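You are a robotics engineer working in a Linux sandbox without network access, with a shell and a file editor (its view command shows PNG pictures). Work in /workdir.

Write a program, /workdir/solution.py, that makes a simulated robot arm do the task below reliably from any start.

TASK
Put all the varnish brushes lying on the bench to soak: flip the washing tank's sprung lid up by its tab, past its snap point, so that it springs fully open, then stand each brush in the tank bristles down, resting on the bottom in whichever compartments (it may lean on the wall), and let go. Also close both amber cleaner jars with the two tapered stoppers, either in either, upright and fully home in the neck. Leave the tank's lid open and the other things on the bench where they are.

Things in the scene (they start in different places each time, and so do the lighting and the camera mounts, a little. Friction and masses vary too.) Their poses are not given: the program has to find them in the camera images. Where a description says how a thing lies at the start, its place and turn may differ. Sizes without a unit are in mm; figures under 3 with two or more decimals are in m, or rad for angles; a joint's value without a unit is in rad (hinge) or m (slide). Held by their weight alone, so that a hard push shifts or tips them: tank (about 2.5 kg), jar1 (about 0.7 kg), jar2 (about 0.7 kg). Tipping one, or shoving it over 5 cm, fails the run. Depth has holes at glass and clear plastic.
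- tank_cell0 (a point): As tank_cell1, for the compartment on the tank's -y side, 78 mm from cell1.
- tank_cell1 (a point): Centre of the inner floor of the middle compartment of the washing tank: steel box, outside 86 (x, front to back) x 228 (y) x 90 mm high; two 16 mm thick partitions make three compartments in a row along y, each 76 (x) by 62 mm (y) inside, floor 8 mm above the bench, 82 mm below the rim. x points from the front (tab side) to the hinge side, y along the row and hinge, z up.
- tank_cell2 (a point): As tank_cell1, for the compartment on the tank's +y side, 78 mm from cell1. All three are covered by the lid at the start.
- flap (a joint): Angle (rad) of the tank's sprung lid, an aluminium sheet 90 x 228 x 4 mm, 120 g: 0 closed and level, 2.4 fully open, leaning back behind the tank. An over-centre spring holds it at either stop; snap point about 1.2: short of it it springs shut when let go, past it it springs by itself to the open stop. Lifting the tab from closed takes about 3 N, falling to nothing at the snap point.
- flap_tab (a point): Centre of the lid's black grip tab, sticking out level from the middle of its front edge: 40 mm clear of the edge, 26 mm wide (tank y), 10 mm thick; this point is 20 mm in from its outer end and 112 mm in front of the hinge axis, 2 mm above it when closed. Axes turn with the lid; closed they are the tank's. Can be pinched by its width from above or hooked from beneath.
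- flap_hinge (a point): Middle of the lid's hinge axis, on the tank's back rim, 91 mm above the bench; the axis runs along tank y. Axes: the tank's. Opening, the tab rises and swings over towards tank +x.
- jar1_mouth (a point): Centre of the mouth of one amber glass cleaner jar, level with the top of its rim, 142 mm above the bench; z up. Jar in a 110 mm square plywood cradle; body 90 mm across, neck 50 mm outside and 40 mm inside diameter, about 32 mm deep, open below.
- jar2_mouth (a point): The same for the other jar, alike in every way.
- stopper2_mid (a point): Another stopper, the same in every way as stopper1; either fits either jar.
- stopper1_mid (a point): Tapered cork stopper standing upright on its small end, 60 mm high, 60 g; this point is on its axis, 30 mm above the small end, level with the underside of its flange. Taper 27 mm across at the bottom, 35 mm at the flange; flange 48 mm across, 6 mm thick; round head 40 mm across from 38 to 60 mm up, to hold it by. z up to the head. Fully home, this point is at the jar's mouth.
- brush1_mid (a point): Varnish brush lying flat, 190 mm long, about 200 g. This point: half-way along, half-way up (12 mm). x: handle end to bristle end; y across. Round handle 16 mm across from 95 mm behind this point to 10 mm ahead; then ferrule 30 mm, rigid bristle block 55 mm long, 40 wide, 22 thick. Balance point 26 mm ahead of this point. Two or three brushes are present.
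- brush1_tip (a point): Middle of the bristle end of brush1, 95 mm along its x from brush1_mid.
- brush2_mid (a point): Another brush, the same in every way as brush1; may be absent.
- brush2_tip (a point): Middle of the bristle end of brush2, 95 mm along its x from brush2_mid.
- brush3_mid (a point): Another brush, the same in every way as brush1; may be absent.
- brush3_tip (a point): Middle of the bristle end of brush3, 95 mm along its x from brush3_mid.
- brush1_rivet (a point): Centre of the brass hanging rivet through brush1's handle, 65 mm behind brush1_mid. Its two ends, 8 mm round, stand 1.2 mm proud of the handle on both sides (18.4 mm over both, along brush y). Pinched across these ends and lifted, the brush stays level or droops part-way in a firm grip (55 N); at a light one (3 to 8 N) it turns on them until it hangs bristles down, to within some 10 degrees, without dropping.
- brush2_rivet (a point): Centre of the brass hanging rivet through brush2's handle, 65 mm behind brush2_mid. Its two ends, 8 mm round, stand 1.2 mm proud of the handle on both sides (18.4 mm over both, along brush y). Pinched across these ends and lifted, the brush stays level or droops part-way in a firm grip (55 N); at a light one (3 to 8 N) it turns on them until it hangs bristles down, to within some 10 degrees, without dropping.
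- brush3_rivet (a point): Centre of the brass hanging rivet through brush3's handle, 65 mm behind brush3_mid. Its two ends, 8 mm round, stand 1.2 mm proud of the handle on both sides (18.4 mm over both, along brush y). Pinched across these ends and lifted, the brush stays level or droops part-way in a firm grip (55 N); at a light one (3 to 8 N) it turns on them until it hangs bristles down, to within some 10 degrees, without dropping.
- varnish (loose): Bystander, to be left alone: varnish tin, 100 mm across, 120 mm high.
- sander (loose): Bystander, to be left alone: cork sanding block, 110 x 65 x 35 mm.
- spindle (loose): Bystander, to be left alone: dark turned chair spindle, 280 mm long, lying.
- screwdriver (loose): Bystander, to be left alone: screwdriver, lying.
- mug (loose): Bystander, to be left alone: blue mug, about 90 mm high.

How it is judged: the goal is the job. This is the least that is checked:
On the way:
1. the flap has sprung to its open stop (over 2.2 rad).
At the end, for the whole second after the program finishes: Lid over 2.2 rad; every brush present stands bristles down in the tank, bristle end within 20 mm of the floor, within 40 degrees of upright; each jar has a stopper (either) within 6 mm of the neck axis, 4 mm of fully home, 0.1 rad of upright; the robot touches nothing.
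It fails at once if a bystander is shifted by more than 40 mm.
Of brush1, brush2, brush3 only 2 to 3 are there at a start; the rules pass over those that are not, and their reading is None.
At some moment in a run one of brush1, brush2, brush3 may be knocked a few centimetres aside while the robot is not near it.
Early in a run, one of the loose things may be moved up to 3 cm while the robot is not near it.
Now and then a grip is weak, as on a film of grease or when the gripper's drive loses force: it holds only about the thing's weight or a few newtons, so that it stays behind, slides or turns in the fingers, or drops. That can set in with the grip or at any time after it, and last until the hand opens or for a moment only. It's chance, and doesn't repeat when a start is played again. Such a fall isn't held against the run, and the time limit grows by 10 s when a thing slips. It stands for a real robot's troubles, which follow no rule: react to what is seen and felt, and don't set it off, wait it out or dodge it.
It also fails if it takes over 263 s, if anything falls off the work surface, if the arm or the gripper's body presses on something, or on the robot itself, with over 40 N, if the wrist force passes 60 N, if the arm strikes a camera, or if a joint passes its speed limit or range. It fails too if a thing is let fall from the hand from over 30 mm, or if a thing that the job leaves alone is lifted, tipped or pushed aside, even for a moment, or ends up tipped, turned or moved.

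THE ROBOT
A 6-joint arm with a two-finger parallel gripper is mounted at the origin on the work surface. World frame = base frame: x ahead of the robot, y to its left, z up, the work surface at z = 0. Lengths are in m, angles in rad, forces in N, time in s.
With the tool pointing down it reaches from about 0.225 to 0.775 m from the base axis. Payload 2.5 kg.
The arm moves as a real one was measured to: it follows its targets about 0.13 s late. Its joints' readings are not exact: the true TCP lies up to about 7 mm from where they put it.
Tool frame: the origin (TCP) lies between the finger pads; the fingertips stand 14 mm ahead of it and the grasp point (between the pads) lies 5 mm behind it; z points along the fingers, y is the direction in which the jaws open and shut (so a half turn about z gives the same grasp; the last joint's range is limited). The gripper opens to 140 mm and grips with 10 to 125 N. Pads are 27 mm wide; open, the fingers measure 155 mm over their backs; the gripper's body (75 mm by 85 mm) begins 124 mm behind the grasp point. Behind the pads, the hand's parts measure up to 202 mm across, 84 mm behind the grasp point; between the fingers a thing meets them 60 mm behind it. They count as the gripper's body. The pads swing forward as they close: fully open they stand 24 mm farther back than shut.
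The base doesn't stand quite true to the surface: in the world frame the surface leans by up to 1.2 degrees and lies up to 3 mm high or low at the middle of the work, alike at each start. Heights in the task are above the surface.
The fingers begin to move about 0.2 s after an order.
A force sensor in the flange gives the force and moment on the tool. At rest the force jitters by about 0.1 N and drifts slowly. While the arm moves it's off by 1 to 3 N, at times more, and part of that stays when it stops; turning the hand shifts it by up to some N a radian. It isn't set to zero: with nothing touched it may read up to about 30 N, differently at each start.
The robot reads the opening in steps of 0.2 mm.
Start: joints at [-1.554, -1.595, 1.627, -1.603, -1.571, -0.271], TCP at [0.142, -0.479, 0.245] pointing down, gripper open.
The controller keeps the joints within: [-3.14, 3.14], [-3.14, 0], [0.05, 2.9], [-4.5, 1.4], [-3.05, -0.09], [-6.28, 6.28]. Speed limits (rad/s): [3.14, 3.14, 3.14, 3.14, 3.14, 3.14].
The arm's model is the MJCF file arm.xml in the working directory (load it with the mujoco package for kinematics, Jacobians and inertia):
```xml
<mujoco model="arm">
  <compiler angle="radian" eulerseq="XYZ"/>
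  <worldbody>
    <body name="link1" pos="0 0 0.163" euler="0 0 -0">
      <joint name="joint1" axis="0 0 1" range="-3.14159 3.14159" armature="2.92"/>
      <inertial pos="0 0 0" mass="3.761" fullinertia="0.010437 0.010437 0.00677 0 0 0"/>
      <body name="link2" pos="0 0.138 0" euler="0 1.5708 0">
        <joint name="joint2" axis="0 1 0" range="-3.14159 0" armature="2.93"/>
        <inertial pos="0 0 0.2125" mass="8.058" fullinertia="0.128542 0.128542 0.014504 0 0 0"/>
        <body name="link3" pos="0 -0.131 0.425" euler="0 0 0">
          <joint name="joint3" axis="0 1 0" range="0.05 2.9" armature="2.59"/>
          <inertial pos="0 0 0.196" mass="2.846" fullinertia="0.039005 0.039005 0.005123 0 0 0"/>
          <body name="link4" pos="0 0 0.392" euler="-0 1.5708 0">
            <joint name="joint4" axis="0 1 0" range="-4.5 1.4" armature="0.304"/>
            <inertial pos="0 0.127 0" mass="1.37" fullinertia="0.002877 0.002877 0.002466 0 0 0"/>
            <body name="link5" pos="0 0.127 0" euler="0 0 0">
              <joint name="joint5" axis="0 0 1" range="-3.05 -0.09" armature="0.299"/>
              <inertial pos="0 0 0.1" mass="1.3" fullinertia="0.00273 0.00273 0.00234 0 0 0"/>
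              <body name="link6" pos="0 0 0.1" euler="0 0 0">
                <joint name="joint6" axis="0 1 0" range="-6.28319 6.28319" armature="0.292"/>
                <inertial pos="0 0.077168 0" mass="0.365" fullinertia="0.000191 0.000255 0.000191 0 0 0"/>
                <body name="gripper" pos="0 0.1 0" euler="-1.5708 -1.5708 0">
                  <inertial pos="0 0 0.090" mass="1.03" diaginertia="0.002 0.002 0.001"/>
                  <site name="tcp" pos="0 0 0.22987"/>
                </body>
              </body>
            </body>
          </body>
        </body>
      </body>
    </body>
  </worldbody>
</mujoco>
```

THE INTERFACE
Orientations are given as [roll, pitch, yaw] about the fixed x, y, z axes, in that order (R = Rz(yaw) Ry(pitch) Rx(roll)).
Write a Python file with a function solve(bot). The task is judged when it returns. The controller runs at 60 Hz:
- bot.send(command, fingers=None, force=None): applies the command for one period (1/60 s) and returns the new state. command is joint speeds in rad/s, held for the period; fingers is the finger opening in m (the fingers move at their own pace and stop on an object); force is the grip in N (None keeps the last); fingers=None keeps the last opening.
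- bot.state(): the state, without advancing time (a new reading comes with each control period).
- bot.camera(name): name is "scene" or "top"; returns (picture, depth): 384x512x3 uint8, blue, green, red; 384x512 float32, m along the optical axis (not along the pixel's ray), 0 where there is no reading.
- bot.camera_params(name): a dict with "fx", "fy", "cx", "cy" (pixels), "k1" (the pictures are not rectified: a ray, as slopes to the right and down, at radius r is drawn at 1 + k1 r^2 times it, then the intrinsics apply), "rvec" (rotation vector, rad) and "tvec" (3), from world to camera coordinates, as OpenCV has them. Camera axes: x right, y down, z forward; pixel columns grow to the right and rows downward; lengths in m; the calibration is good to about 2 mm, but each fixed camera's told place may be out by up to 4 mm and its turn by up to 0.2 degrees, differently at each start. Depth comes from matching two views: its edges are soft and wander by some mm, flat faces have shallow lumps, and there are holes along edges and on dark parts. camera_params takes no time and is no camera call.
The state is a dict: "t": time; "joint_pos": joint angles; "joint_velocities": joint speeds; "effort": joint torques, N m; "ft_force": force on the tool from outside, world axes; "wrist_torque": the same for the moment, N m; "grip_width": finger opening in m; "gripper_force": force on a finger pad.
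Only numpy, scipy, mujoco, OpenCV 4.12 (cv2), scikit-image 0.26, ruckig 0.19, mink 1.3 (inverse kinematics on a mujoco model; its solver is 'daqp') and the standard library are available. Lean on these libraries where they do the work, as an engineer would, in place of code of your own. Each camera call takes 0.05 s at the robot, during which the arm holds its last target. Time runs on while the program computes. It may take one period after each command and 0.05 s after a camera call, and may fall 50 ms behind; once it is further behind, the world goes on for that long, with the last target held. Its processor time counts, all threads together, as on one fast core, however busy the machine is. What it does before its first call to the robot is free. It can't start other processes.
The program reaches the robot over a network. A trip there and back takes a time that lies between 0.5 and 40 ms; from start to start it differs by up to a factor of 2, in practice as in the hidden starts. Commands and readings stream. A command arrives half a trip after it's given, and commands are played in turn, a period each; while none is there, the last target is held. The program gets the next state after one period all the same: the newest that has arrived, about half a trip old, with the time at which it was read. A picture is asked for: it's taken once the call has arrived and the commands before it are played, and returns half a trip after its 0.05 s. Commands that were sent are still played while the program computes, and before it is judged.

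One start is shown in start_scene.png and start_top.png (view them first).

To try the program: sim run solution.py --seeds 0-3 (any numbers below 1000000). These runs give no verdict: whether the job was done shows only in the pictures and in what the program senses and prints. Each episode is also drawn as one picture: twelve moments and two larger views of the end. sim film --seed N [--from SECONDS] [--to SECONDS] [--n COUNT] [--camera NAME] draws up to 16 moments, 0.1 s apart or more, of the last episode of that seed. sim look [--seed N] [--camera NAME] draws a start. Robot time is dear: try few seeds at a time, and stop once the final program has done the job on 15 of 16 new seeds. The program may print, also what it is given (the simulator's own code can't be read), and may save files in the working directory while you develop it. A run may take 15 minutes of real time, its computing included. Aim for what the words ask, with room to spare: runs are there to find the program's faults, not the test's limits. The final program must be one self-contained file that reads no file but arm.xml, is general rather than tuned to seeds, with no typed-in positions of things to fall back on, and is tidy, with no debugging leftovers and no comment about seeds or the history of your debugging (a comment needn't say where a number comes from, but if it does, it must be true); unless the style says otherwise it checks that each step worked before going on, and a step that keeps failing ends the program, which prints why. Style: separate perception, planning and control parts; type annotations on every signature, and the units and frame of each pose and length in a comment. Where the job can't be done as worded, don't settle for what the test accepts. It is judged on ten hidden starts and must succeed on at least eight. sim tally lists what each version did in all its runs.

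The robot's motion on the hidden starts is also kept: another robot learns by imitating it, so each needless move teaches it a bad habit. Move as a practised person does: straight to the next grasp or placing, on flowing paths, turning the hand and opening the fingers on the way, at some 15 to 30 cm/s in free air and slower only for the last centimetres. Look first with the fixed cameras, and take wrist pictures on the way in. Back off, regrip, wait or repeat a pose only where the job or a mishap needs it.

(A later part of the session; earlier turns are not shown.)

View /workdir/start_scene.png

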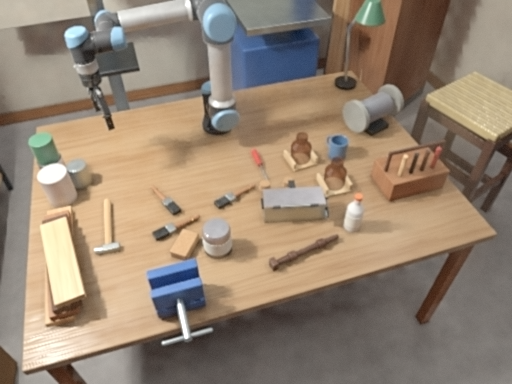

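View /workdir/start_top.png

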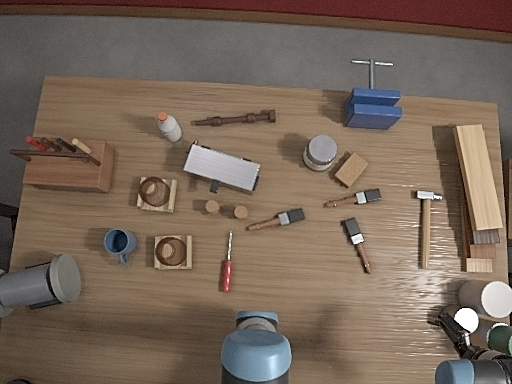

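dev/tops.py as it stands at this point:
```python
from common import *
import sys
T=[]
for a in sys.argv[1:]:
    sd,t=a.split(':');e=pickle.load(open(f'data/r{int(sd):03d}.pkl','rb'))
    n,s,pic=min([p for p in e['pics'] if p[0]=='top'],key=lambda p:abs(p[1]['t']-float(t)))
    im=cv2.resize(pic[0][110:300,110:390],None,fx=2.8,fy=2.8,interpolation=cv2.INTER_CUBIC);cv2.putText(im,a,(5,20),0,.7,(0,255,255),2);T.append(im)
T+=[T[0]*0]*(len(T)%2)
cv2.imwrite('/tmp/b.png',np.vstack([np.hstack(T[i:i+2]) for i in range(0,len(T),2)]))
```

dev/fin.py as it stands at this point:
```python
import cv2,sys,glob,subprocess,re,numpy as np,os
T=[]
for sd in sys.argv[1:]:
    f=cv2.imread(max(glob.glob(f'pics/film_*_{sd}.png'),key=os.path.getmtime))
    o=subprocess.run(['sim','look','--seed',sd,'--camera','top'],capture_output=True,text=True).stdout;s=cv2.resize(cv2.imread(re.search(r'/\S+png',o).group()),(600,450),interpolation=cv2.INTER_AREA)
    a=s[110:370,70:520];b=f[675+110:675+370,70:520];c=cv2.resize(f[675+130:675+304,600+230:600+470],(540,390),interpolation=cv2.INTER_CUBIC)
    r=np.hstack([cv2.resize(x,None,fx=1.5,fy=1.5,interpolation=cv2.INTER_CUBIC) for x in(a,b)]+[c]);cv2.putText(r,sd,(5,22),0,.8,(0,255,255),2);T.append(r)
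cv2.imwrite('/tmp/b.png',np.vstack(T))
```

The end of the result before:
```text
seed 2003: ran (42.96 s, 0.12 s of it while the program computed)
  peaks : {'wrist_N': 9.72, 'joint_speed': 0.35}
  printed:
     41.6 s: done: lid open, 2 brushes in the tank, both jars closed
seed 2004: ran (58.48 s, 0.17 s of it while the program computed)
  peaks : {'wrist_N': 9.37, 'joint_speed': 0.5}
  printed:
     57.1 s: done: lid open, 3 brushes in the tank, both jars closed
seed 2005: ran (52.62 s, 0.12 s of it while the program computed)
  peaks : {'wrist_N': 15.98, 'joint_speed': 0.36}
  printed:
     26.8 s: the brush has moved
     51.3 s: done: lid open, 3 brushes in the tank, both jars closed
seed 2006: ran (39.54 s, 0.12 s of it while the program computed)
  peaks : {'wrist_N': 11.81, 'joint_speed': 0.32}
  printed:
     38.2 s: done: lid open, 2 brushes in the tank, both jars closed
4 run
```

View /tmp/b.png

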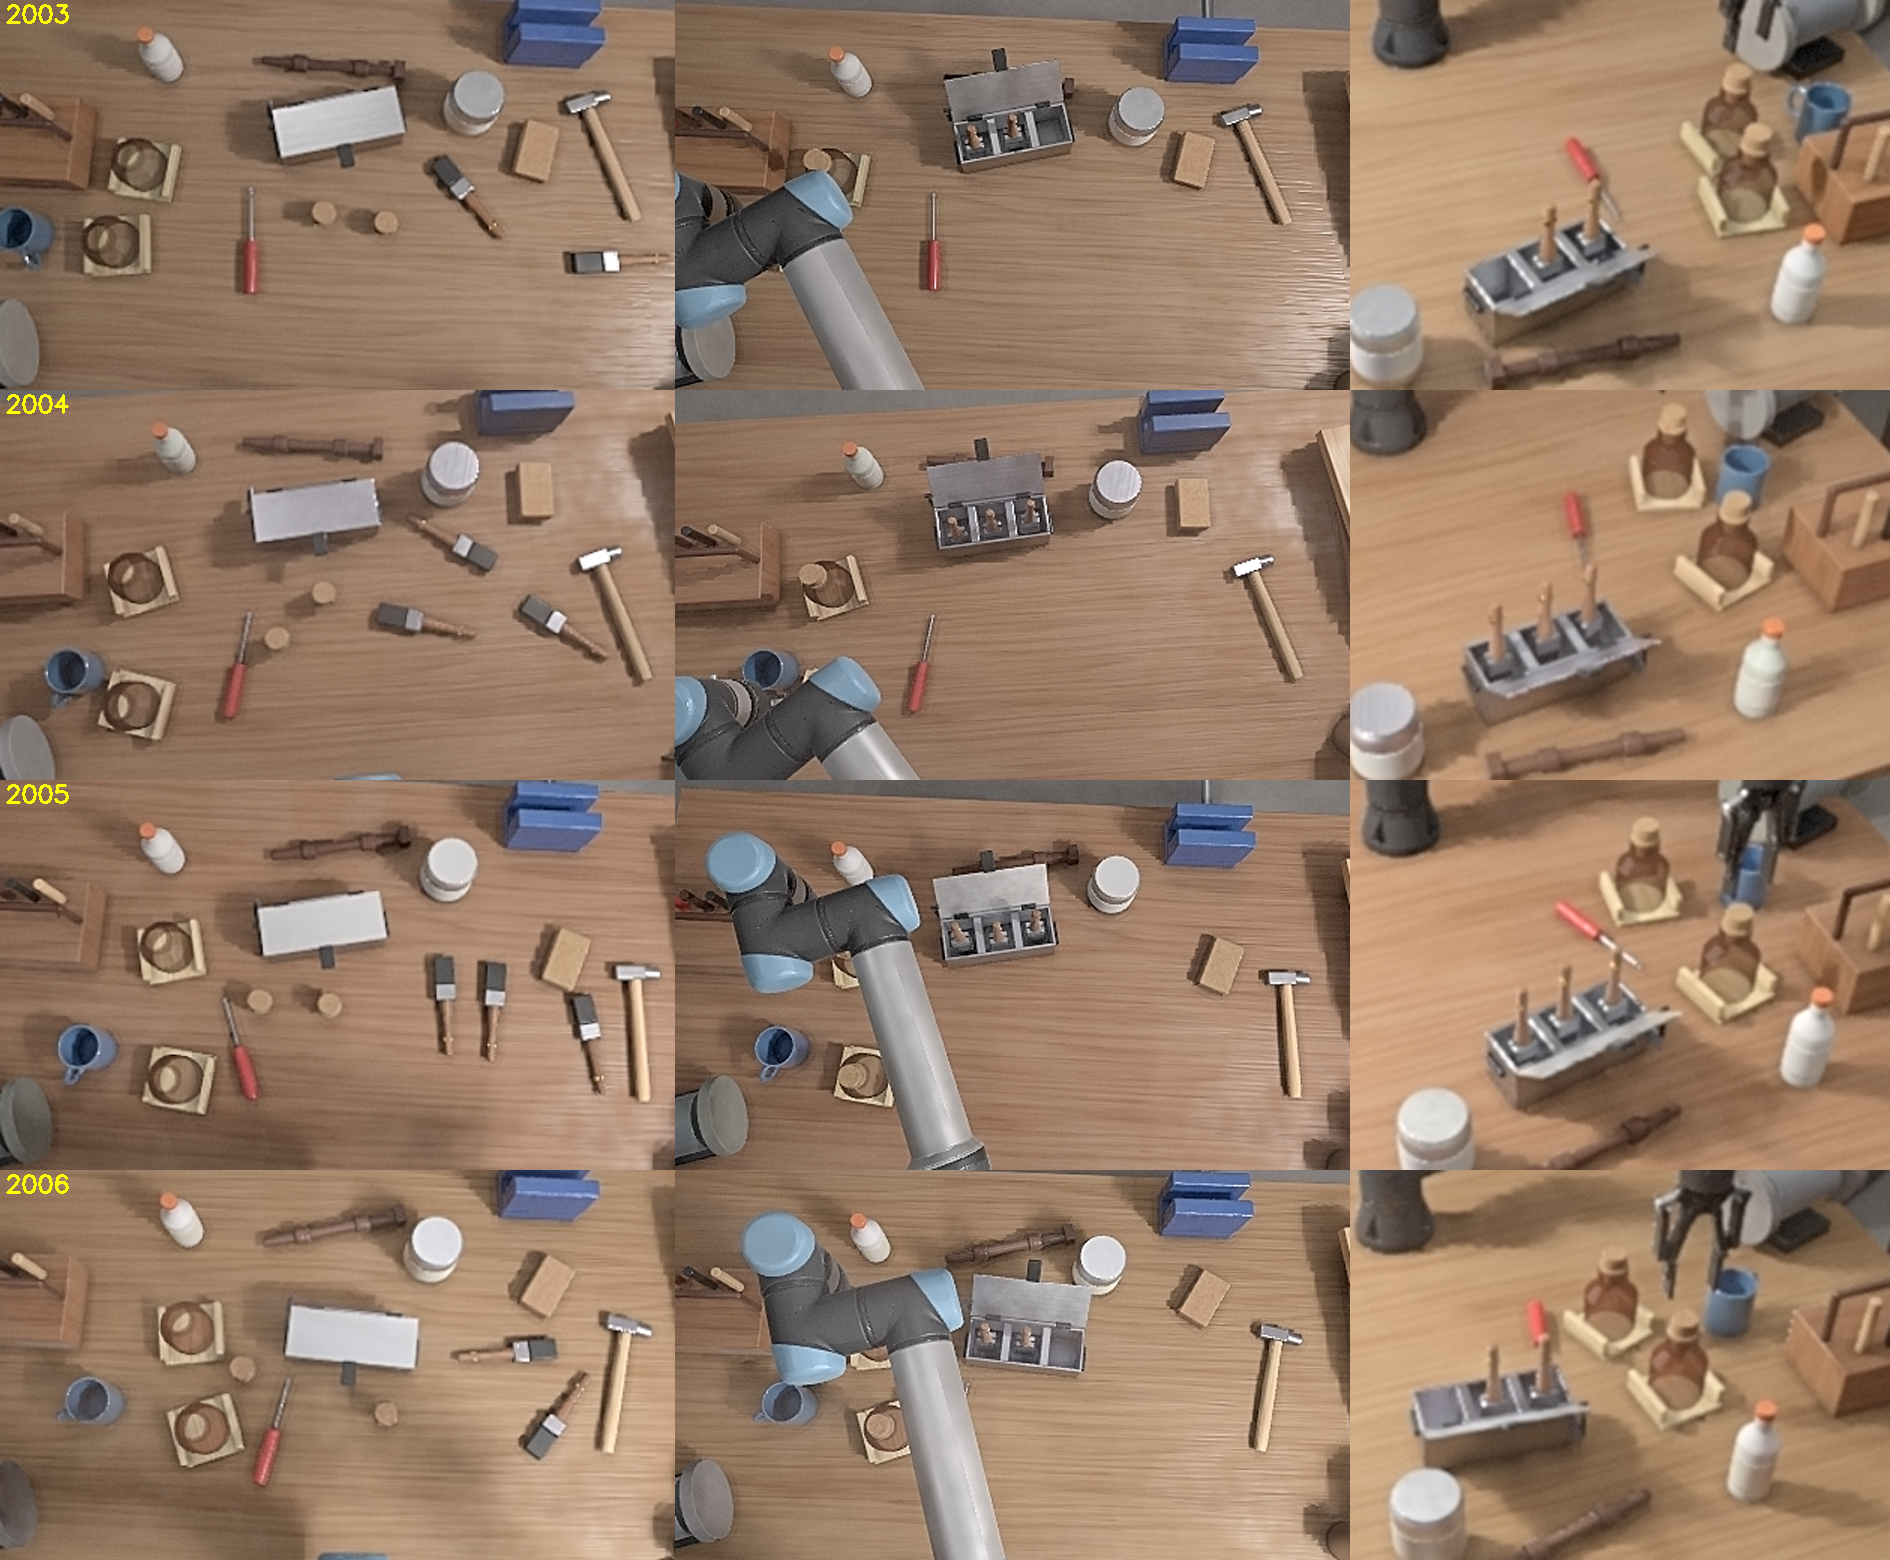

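```bash
cd /workdir && sim run solution.py --seeds 2007-2010 | grep -v drawn | sed 's/(forces smoothed.*limit)//'; python dev/fin.py 2007 2008 2009 2010
```

View /tmp/b.png

```text
seed 2007: ran (48.53 s, 0.12 s of it while the program computed)
  peaks : {'wrist_N': 9.11, 'joint_speed': 0.42}
  printed:
     47.2 s: done: lid open, 3 brushes in the tank, both jars closed
seed 2008: ran (44.12 s, 0.1 s of it while the program computed)
  peaks : {'wrist_N': 10.04, 'joint_speed': 0.32}
  printed:
     42.8 s: done: lid open, 2 brushes in the tank, both jars closed
seed 2009: ran (49.05 s, 0.12 s of it while the program computed)
  peaks : {'wrist_N': 9.06, 'joint_speed': 0.44}
  printed:
     47.7 s: done: lid open, 3 brushes in the tank, both jars closed
seed 2010: ran (48.99 s, 0.11 s of it while the program computed)
  peaks : {'wrist_N': 17.43, 'joint_speed': 0.42}
  printed:
     47.6 s: done: lid open, 3 brushes in the tank, both jars closed
4 run
```

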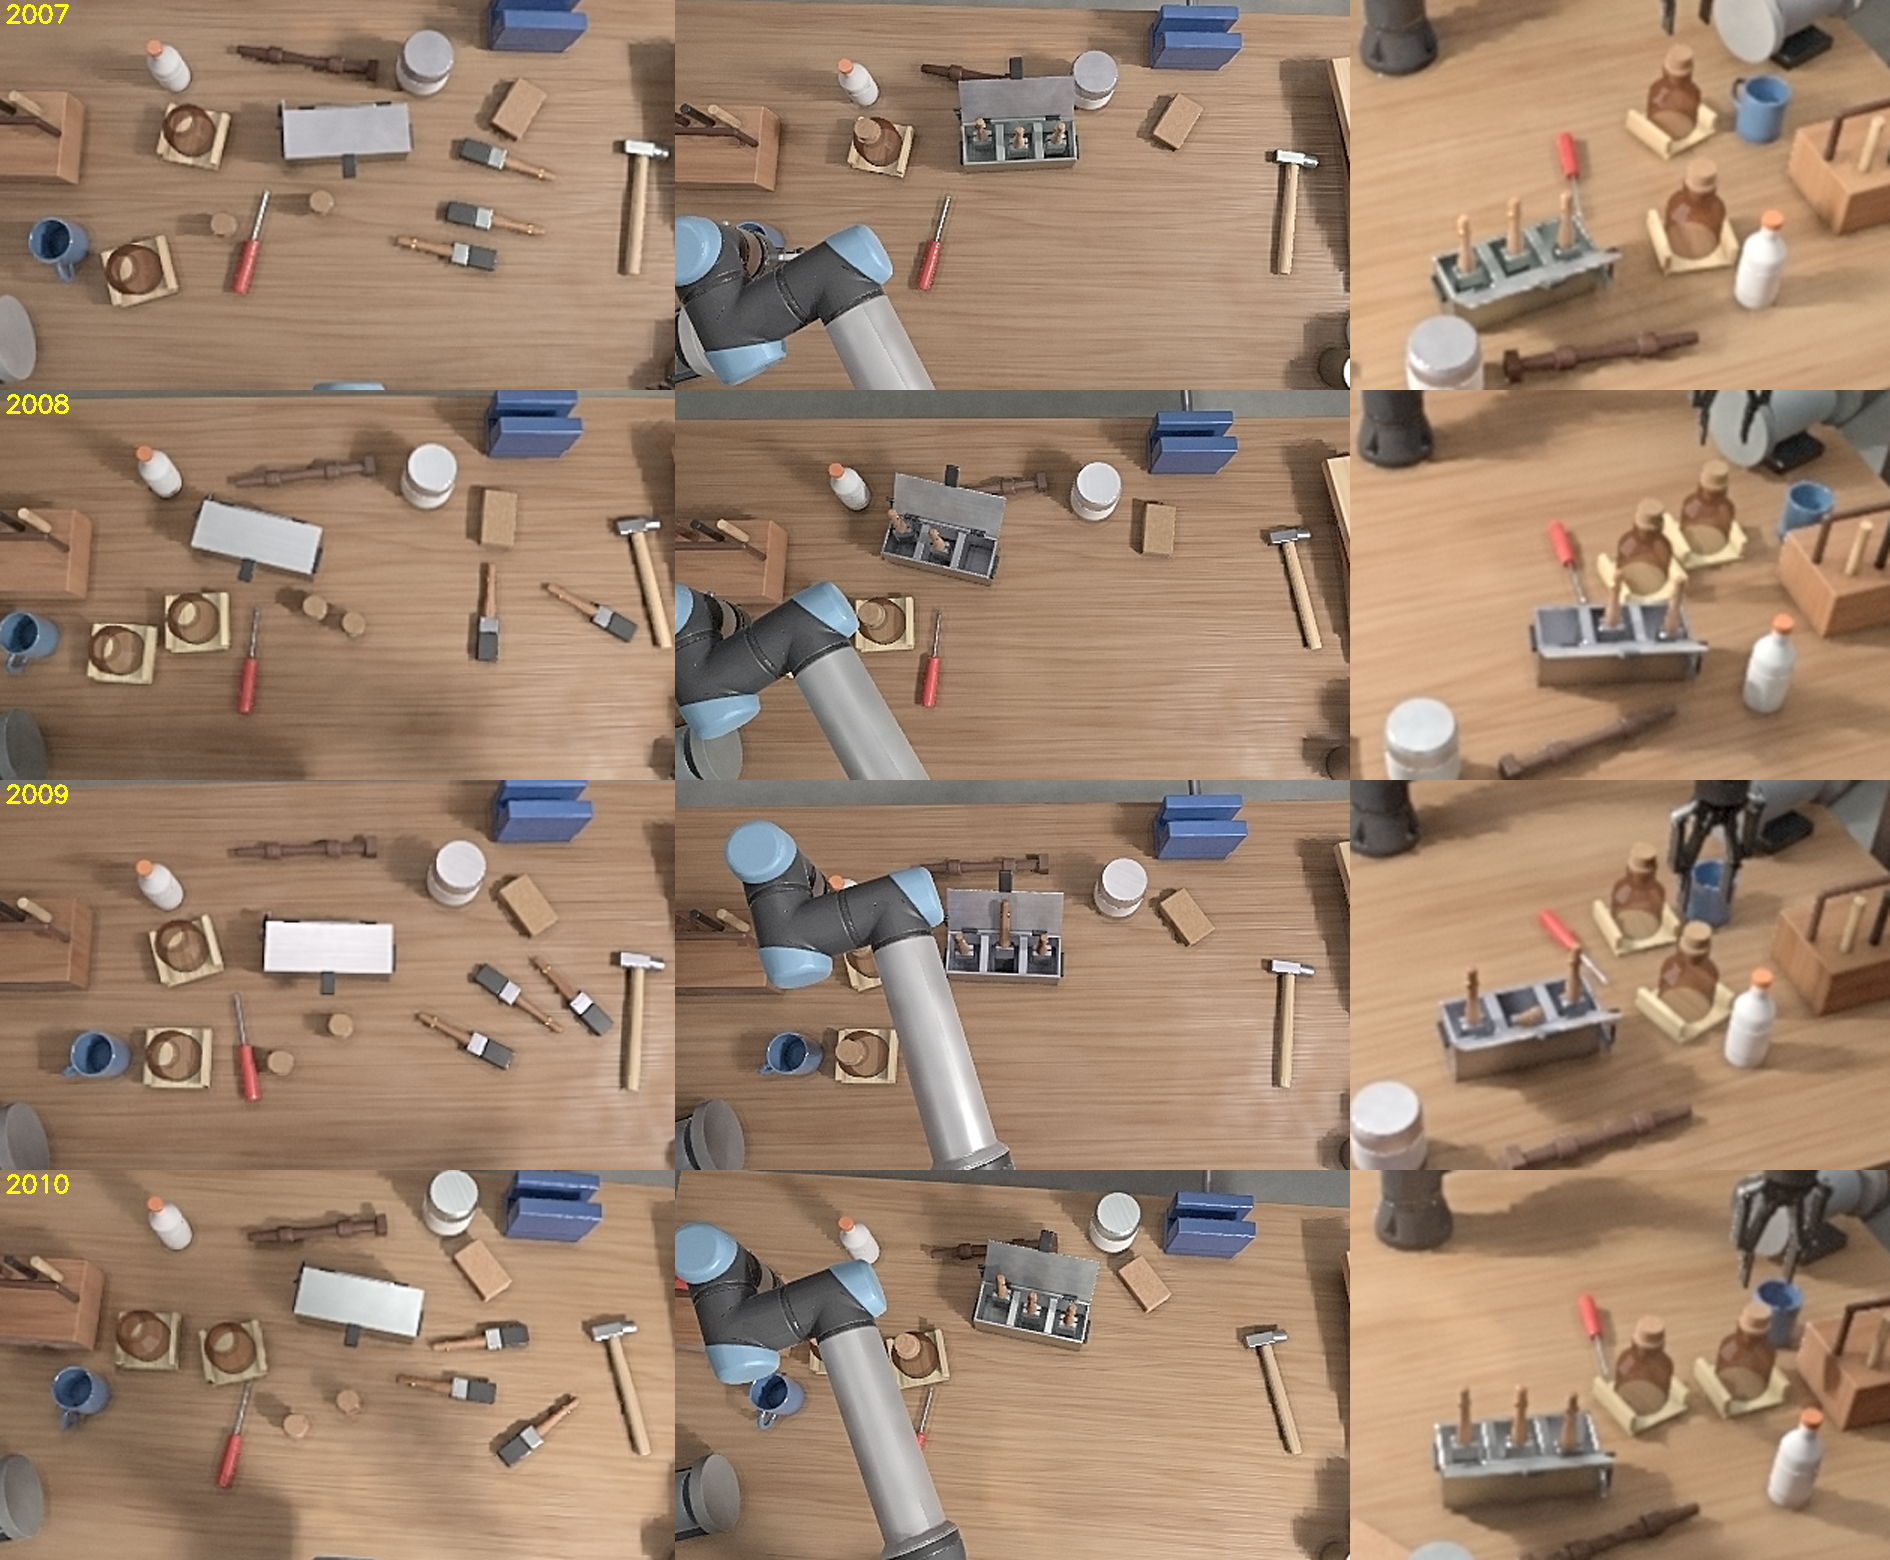

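```bash
cd /workdir && sim run solution.py --seeds 2011-2015 | grep -v drawn | sed 's/(forces smoothed.*limit)//'; python dev/fin.py 2011 2012 2013 2014 2015
```

View /tmp/b.png

```text
seed 2011: ran (43.63 s, 0.1 s of it while the program computed)
  peaks : {'wrist_N': 11.03, 'joint_speed': 0.44}
  printed:
     42.3 s: done: lid open, 2 brushes in the tank, both jars closed
seed 2012: ran (48.62 s, 0.1 s of it while the program computed)
  peaks : {'wrist_N': 11.41, 'joint_speed': 0.41}
  printed:
     47.3 s: done: lid open, 3 brushes in the tank, both jars closed
seed 2013: ran (39.4 s, 0.1 s of it while the program computed)
  peaks : {'wrist_N': 14.62, 'joint_speed': 0.31}
  printed:
     38.0 s: done: lid open, 2 brushes in the tank, both jars closed
seed 2014: ran (50.43 s, 0.1 s of it while the program computed)
  peaks : {'wrist_N': 10.47, 'joint_speed': 0.4}
  printed:
     49.1 s: done: lid open, 3 brushes in the tank, both jars closed
seed 2015: ran (48.24 s, 0.1 s of it while the program computed)
  peaks : {'wrist_N': 12.42, 'joint_speed': 0.48}
  printed:
     46.9 s: done: lid open, 3 brushes in the tank, both jars closed
5 run
```

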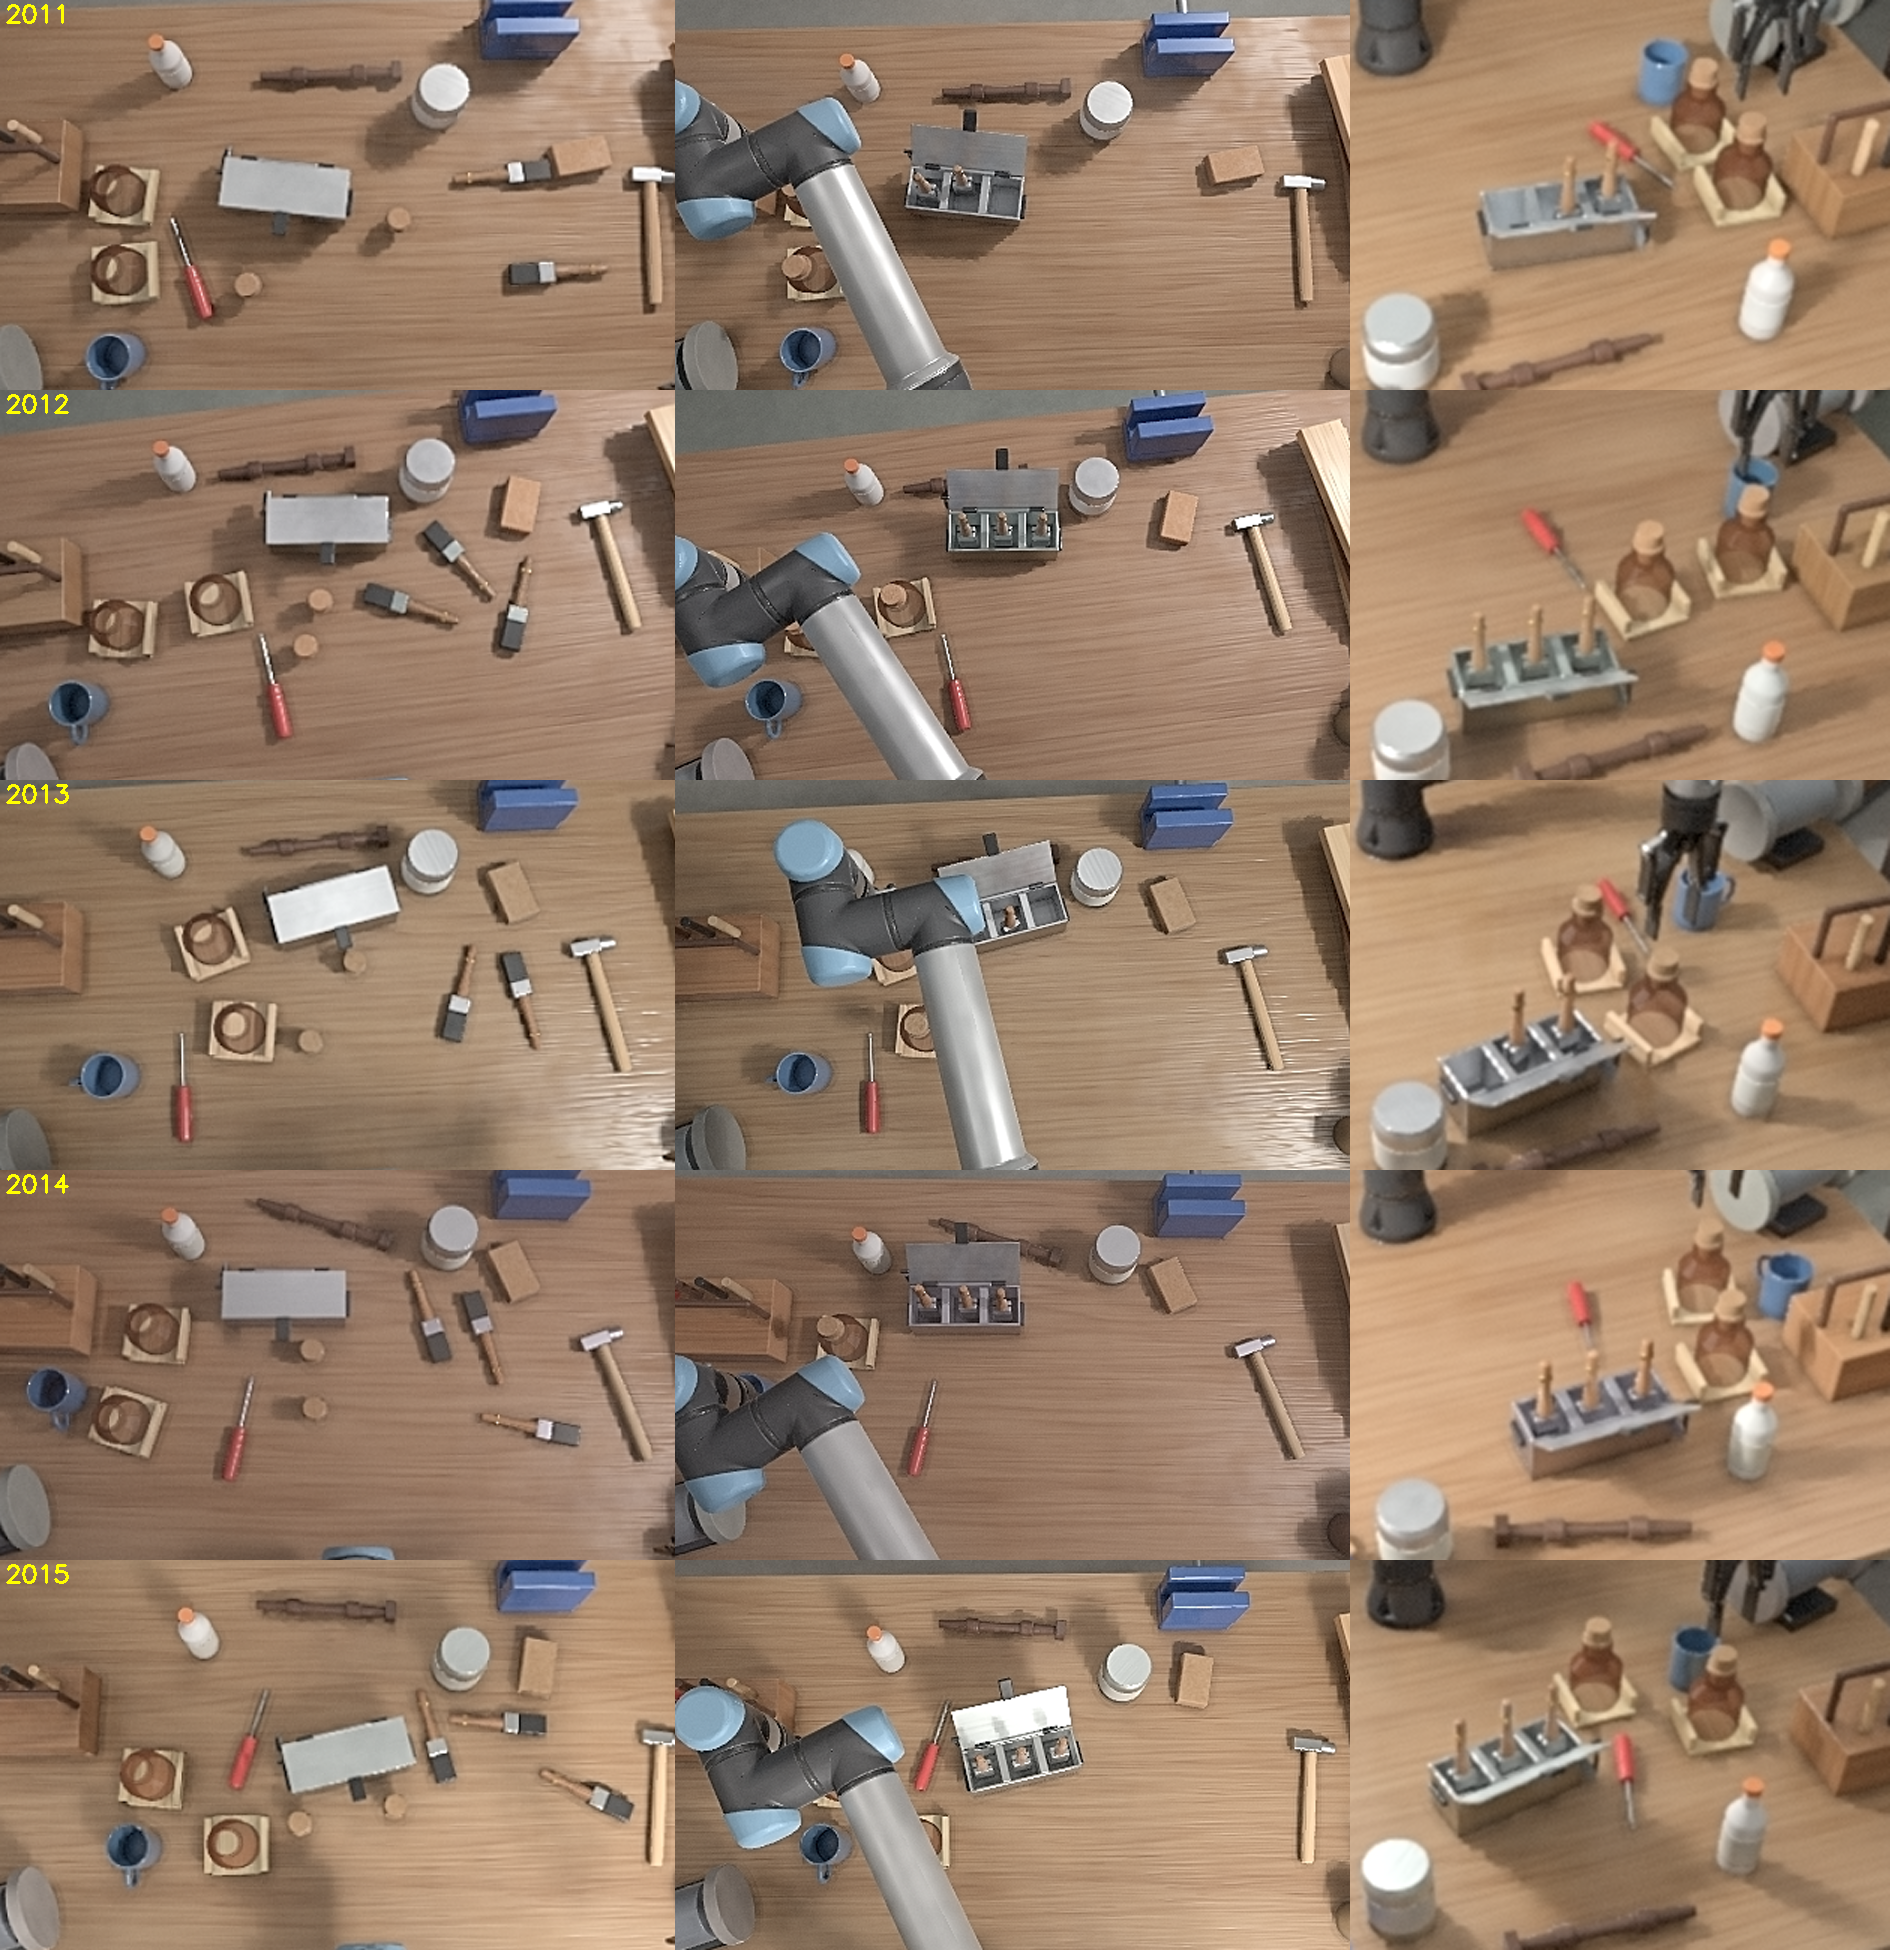

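```bash
cd /workdir && cat > dev/ov.py <<'E'
import cv2,sys,glob,subprocess,re,numpy as np,os
T=[];sift=cv2.SIFT_create()
for sd in map(str,range(2000,2016)):
    f=cv2.imread(max(glob.glob(f'pics/film_*_{sd}.png'),key=os.path.getmtime))[675:,:600]
    o=subprocess.run(['sim','look','--seed',sd,'--camera','top'],capture_output=True,text=True).stdout;s=cv2.resize(cv2.imread(re.search(r'/\S+png',o).group()),(600,450),interpolation=cv2.INTER_AREA)
    a,b=(cv2.cvtColor(x,cv2.COLOR_BGR2GRAY) for x in(s,f));(k1,d1),(k2,d2)=(sift.detectAndCompute(x,None) for x in(a,b))
    m=[x for x,y in cv2.BFMatcher().knnMatch(d1,d2,2) if x.distance<.75*y.distance];P=np.float32([k1[x.queryIdx].pt for x in m]);Q=np.float32([k2[x.trainIdx].pt for x in m])
    def F(p): x,y=((p-[300,225])/300).T;r=x*x+y*y;return np.c_[x*0+1,x,y,x*r,y*r,x*x,x*y,y*y]
    _,k=cv2.estimateAffine2D(Q,P,ransacReprojThreshold=4);k=k.ravel()>0
    for t in(2,1.2,1): c=np.linalg.lstsq(F(Q[k]),P[k],rcond=None)[0];k=np.linalg.norm(F(Q)@c-P,axis=1)<t
    g=np.indices(b.shape)[::-1].reshape(2,-1).T;w=cv2.remap(a,(F(g)@c).reshape(*b.shape,2).astype(np.float32),None,cv2.INTER_LINEAR)
    im=np.dstack([w,w,b])[110:360,70:520].copy();cv2.putText(im,sd,(5,18),0,.6,(0,255,255),2);T.append(im)
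cv2.imwrite('/tmp/b.png',np.vstack([np.hstack(T[i:i+4]) for i in range(0,16,4)]))
E
python dev/ov.py; sim film --seed 2004 --from 25 --to 42 --n 16 --camera scene; sim tally | tail -12; md5sum solution.py; grep -n "open(\|\.xml\|print(" solution.py
```

View /tmp/b.png

```text
picture: /workdir/pics/part_4_2004.png
version 18, dev/capture.py: 80 runs, on seeds 20-99; peak wrist force 0 N, highest fall 0 mm, largest shift of a thing to be left alone 0 mm
version 19, dev/try.py: 4 runs, on seeds 28,45,77,83; peak wrist force 10 N, highest fall 0 mm, largest shift of a thing to be left alone 1 mm
version 20, dev/try.py: 4 runs, on seeds 30,32,35-36; peak wrist force 10 N, highest fall 106 mm, largest shift of a thing to be left alone 117 mm
version 21, dev/try.py: 2 runs, on seeds 30,32; peak wrist force 11 N, highest fall 106 mm, largest shift of a thing to be left alone 1 mm
version 22, dev/try.py: 2 runs, on seeds 37-38; peak wrist force 23 N, highest fall 0 mm, largest shift of a thing to be left alone 0 mm
version 23, dev/try.py: 1 runs, on seeds 38; peak wrist force 20 N, highest fall 0 mm, largest shift of a thing to be left alone 0 mm
version 24, dev/try.py: 4 runs, on seeds 32,39-41; peak wrist force 16 N, highest fall 245 mm, largest shift of a thing to be left alone 24 mm
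version 25, dev/try.py: 4 runs, on seeds 35,39,42-43; peak wrist force 11 N, highest fall 116 mm, largest shift of a thing to be left alone 30 mm
version 26, dev/try.py: 1 runs, on seeds 43; peak wrist force 25 N, highest fall 32 mm, largest shift of a thing to be left alone 0 mm
version 27, solution.py: 4 runs, on seeds 1000-1003; peak wrist force 11 N, highest fall 0 mm, largest shift of a thing to be left alone 0 mm
version 28, dev/try.py: 1 runs, on seeds 1000; peak wrist force 8 N, highest fall 0 mm, largest shift of a thing to be left alone 0 mm
version 29, solution.py as it stands: 17 runs, on seeds 1000,2000-2015; peak wrist force 17 N, highest fall 0 mm, largest shift of a thing to be left alone 0 mm
d1c5f218766baafc8ea3a61649488482  solution.py
354:def lid_is_open(view: View, tank: Place) -> bool:
1225:        print(f"{self.arm.state['t']:5.1f} s: {text}")
1262:        self.lid_open = lid_is_open(view, self.tank)
1619:    model = mujoco.MjModel.from_xml_path("arm.xml")
1623:        print(f"Gave up: {failure}")
```

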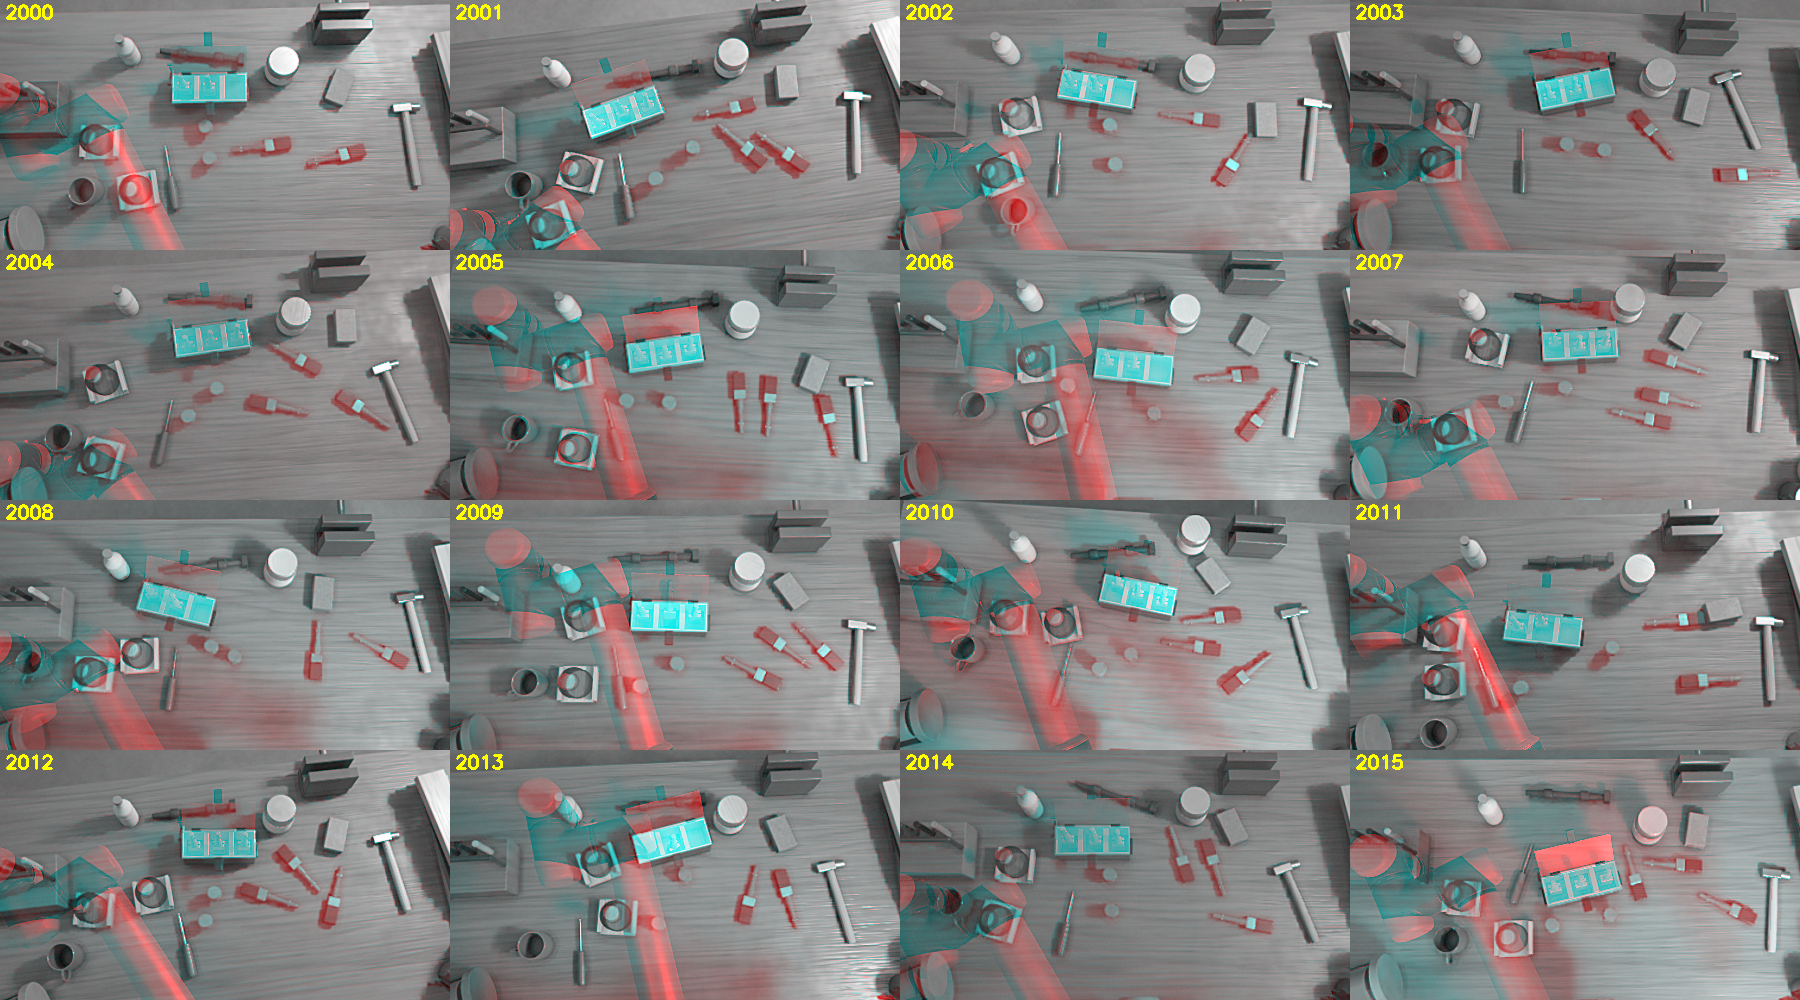

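View /workdir/pics/part_4_2004.png

```bash
cd /workdir && python dev/tops.py 36:0 36:13.6 36:21.2 36:28; sim tally | head -18 | cut -c1-200
```

View /tmp/b.png

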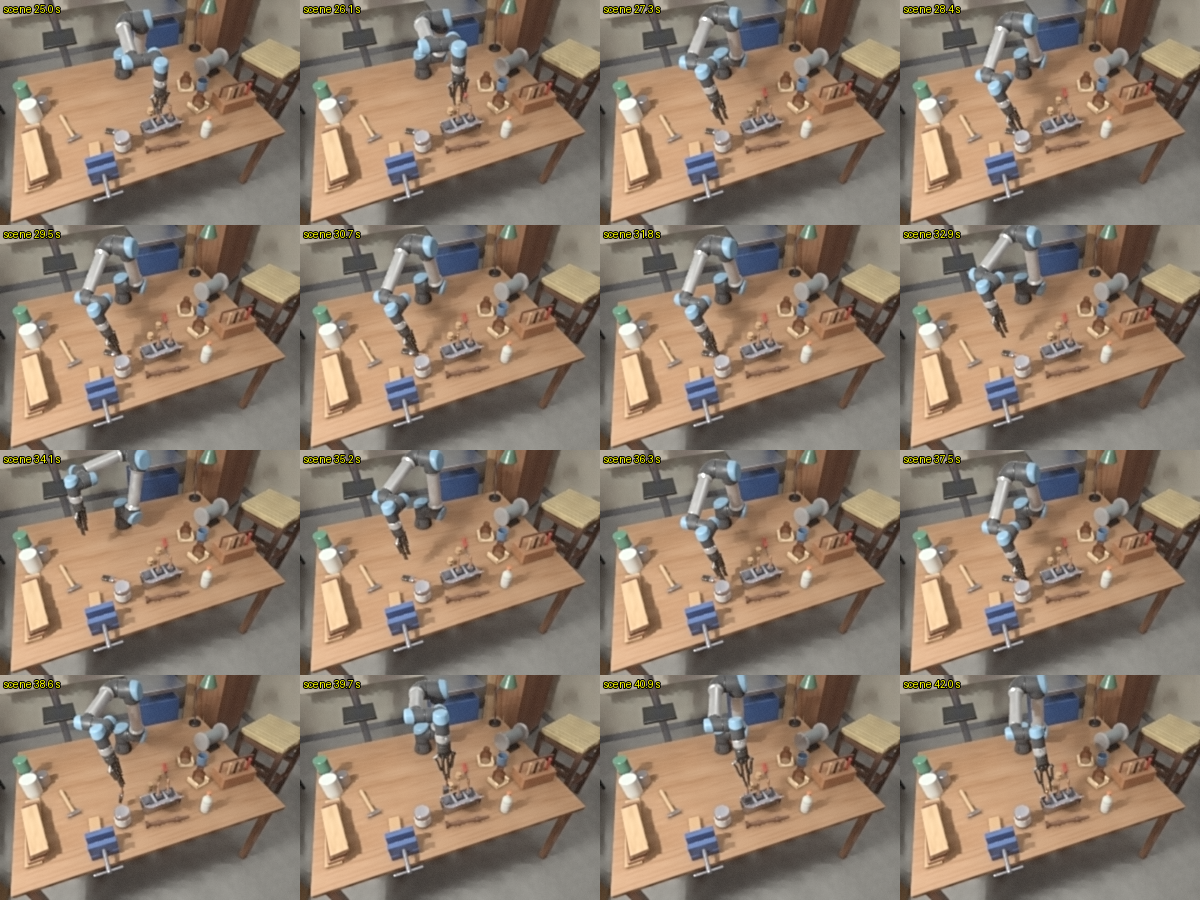

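```text
versions 1-17: 94 runs
version 18, dev/capture.py: 80 runs, on seeds 20-99; peak wrist force 0 N, highest fall 0 mm, largest shift of a thing to be left alone 0 mm
version 19, dev/try.py: 4 runs, on seeds 28,45,77,83; peak wrist force 10 N, highest fall 0 mm, largest shift of a thing to be left alone 1 mm
version 20, dev/try.py: 4 runs, on seeds 30,32,35-36; peak wrist force 10 N, highest fall 106 mm, largest shift of a thing to be left alone 117 mm
version 21, dev/try.py: 2 runs, on seeds 30,32; peak wrist force 11 N, highest fall 106 mm, largest shift of a thing to be left alone 1 mm
version 22, dev/try.py: 2 runs, on seeds 37-38; peak wrist force 23 N, highest fall 0 mm, largest shift of a thing to be left alone 0 mm
version 23, dev/try.py: 1 runs, on seeds 38; peak wrist force 20 N, highest fall 0 mm, largest shift of a thing to be left alone 0 mm
version 24, dev/try.py: 4 runs, on seeds 32,39-41; peak wrist force 16 N, highest fall 245 mm, largest shift of a thing to be left alone 24 mm
version 25, dev/try.py: 4 runs, on seeds 35,39,42-43; peak wrist force 11 N, highest fall 116 mm, largest shift of a thing to be left alone 30 mm
version 26, dev/try.py: 1 runs, on seeds 43; peak wrist force 25 N, highest fall 32 mm, largest shift of a thing to be left alone 0 mm
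version 27, solution.py: 4 runs, on seeds 1000-1003; peak wrist force 11 N, highest fall 0 mm, largest shift of a thing to be left alone 0 mm
version 28, dev/try.py: 1 runs, on seeds 1000; peak wrist force 8 N, highest fall 0 mm, largest shift of a thing to be left alone 0 mm
version 29, solution.py as it stands: 17 runs, on seeds 1000,2000-2015; peak wrist force 17 N, highest fall 0 mm, largest shift of a thing to be left alone 0 mm
```

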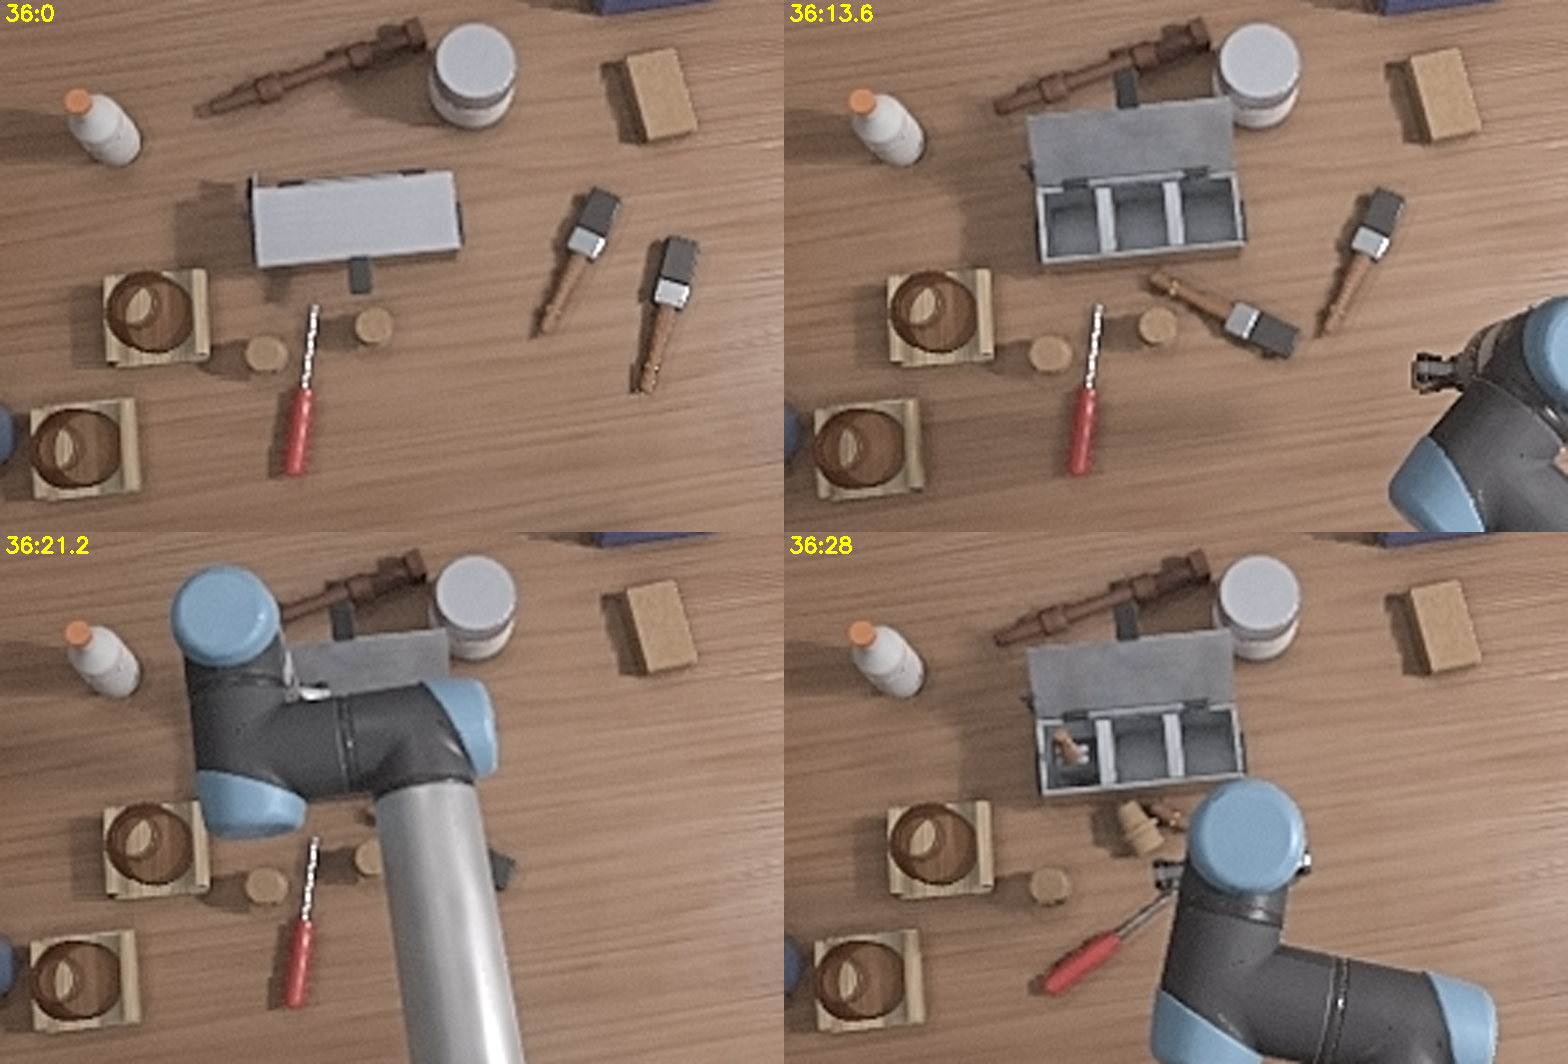

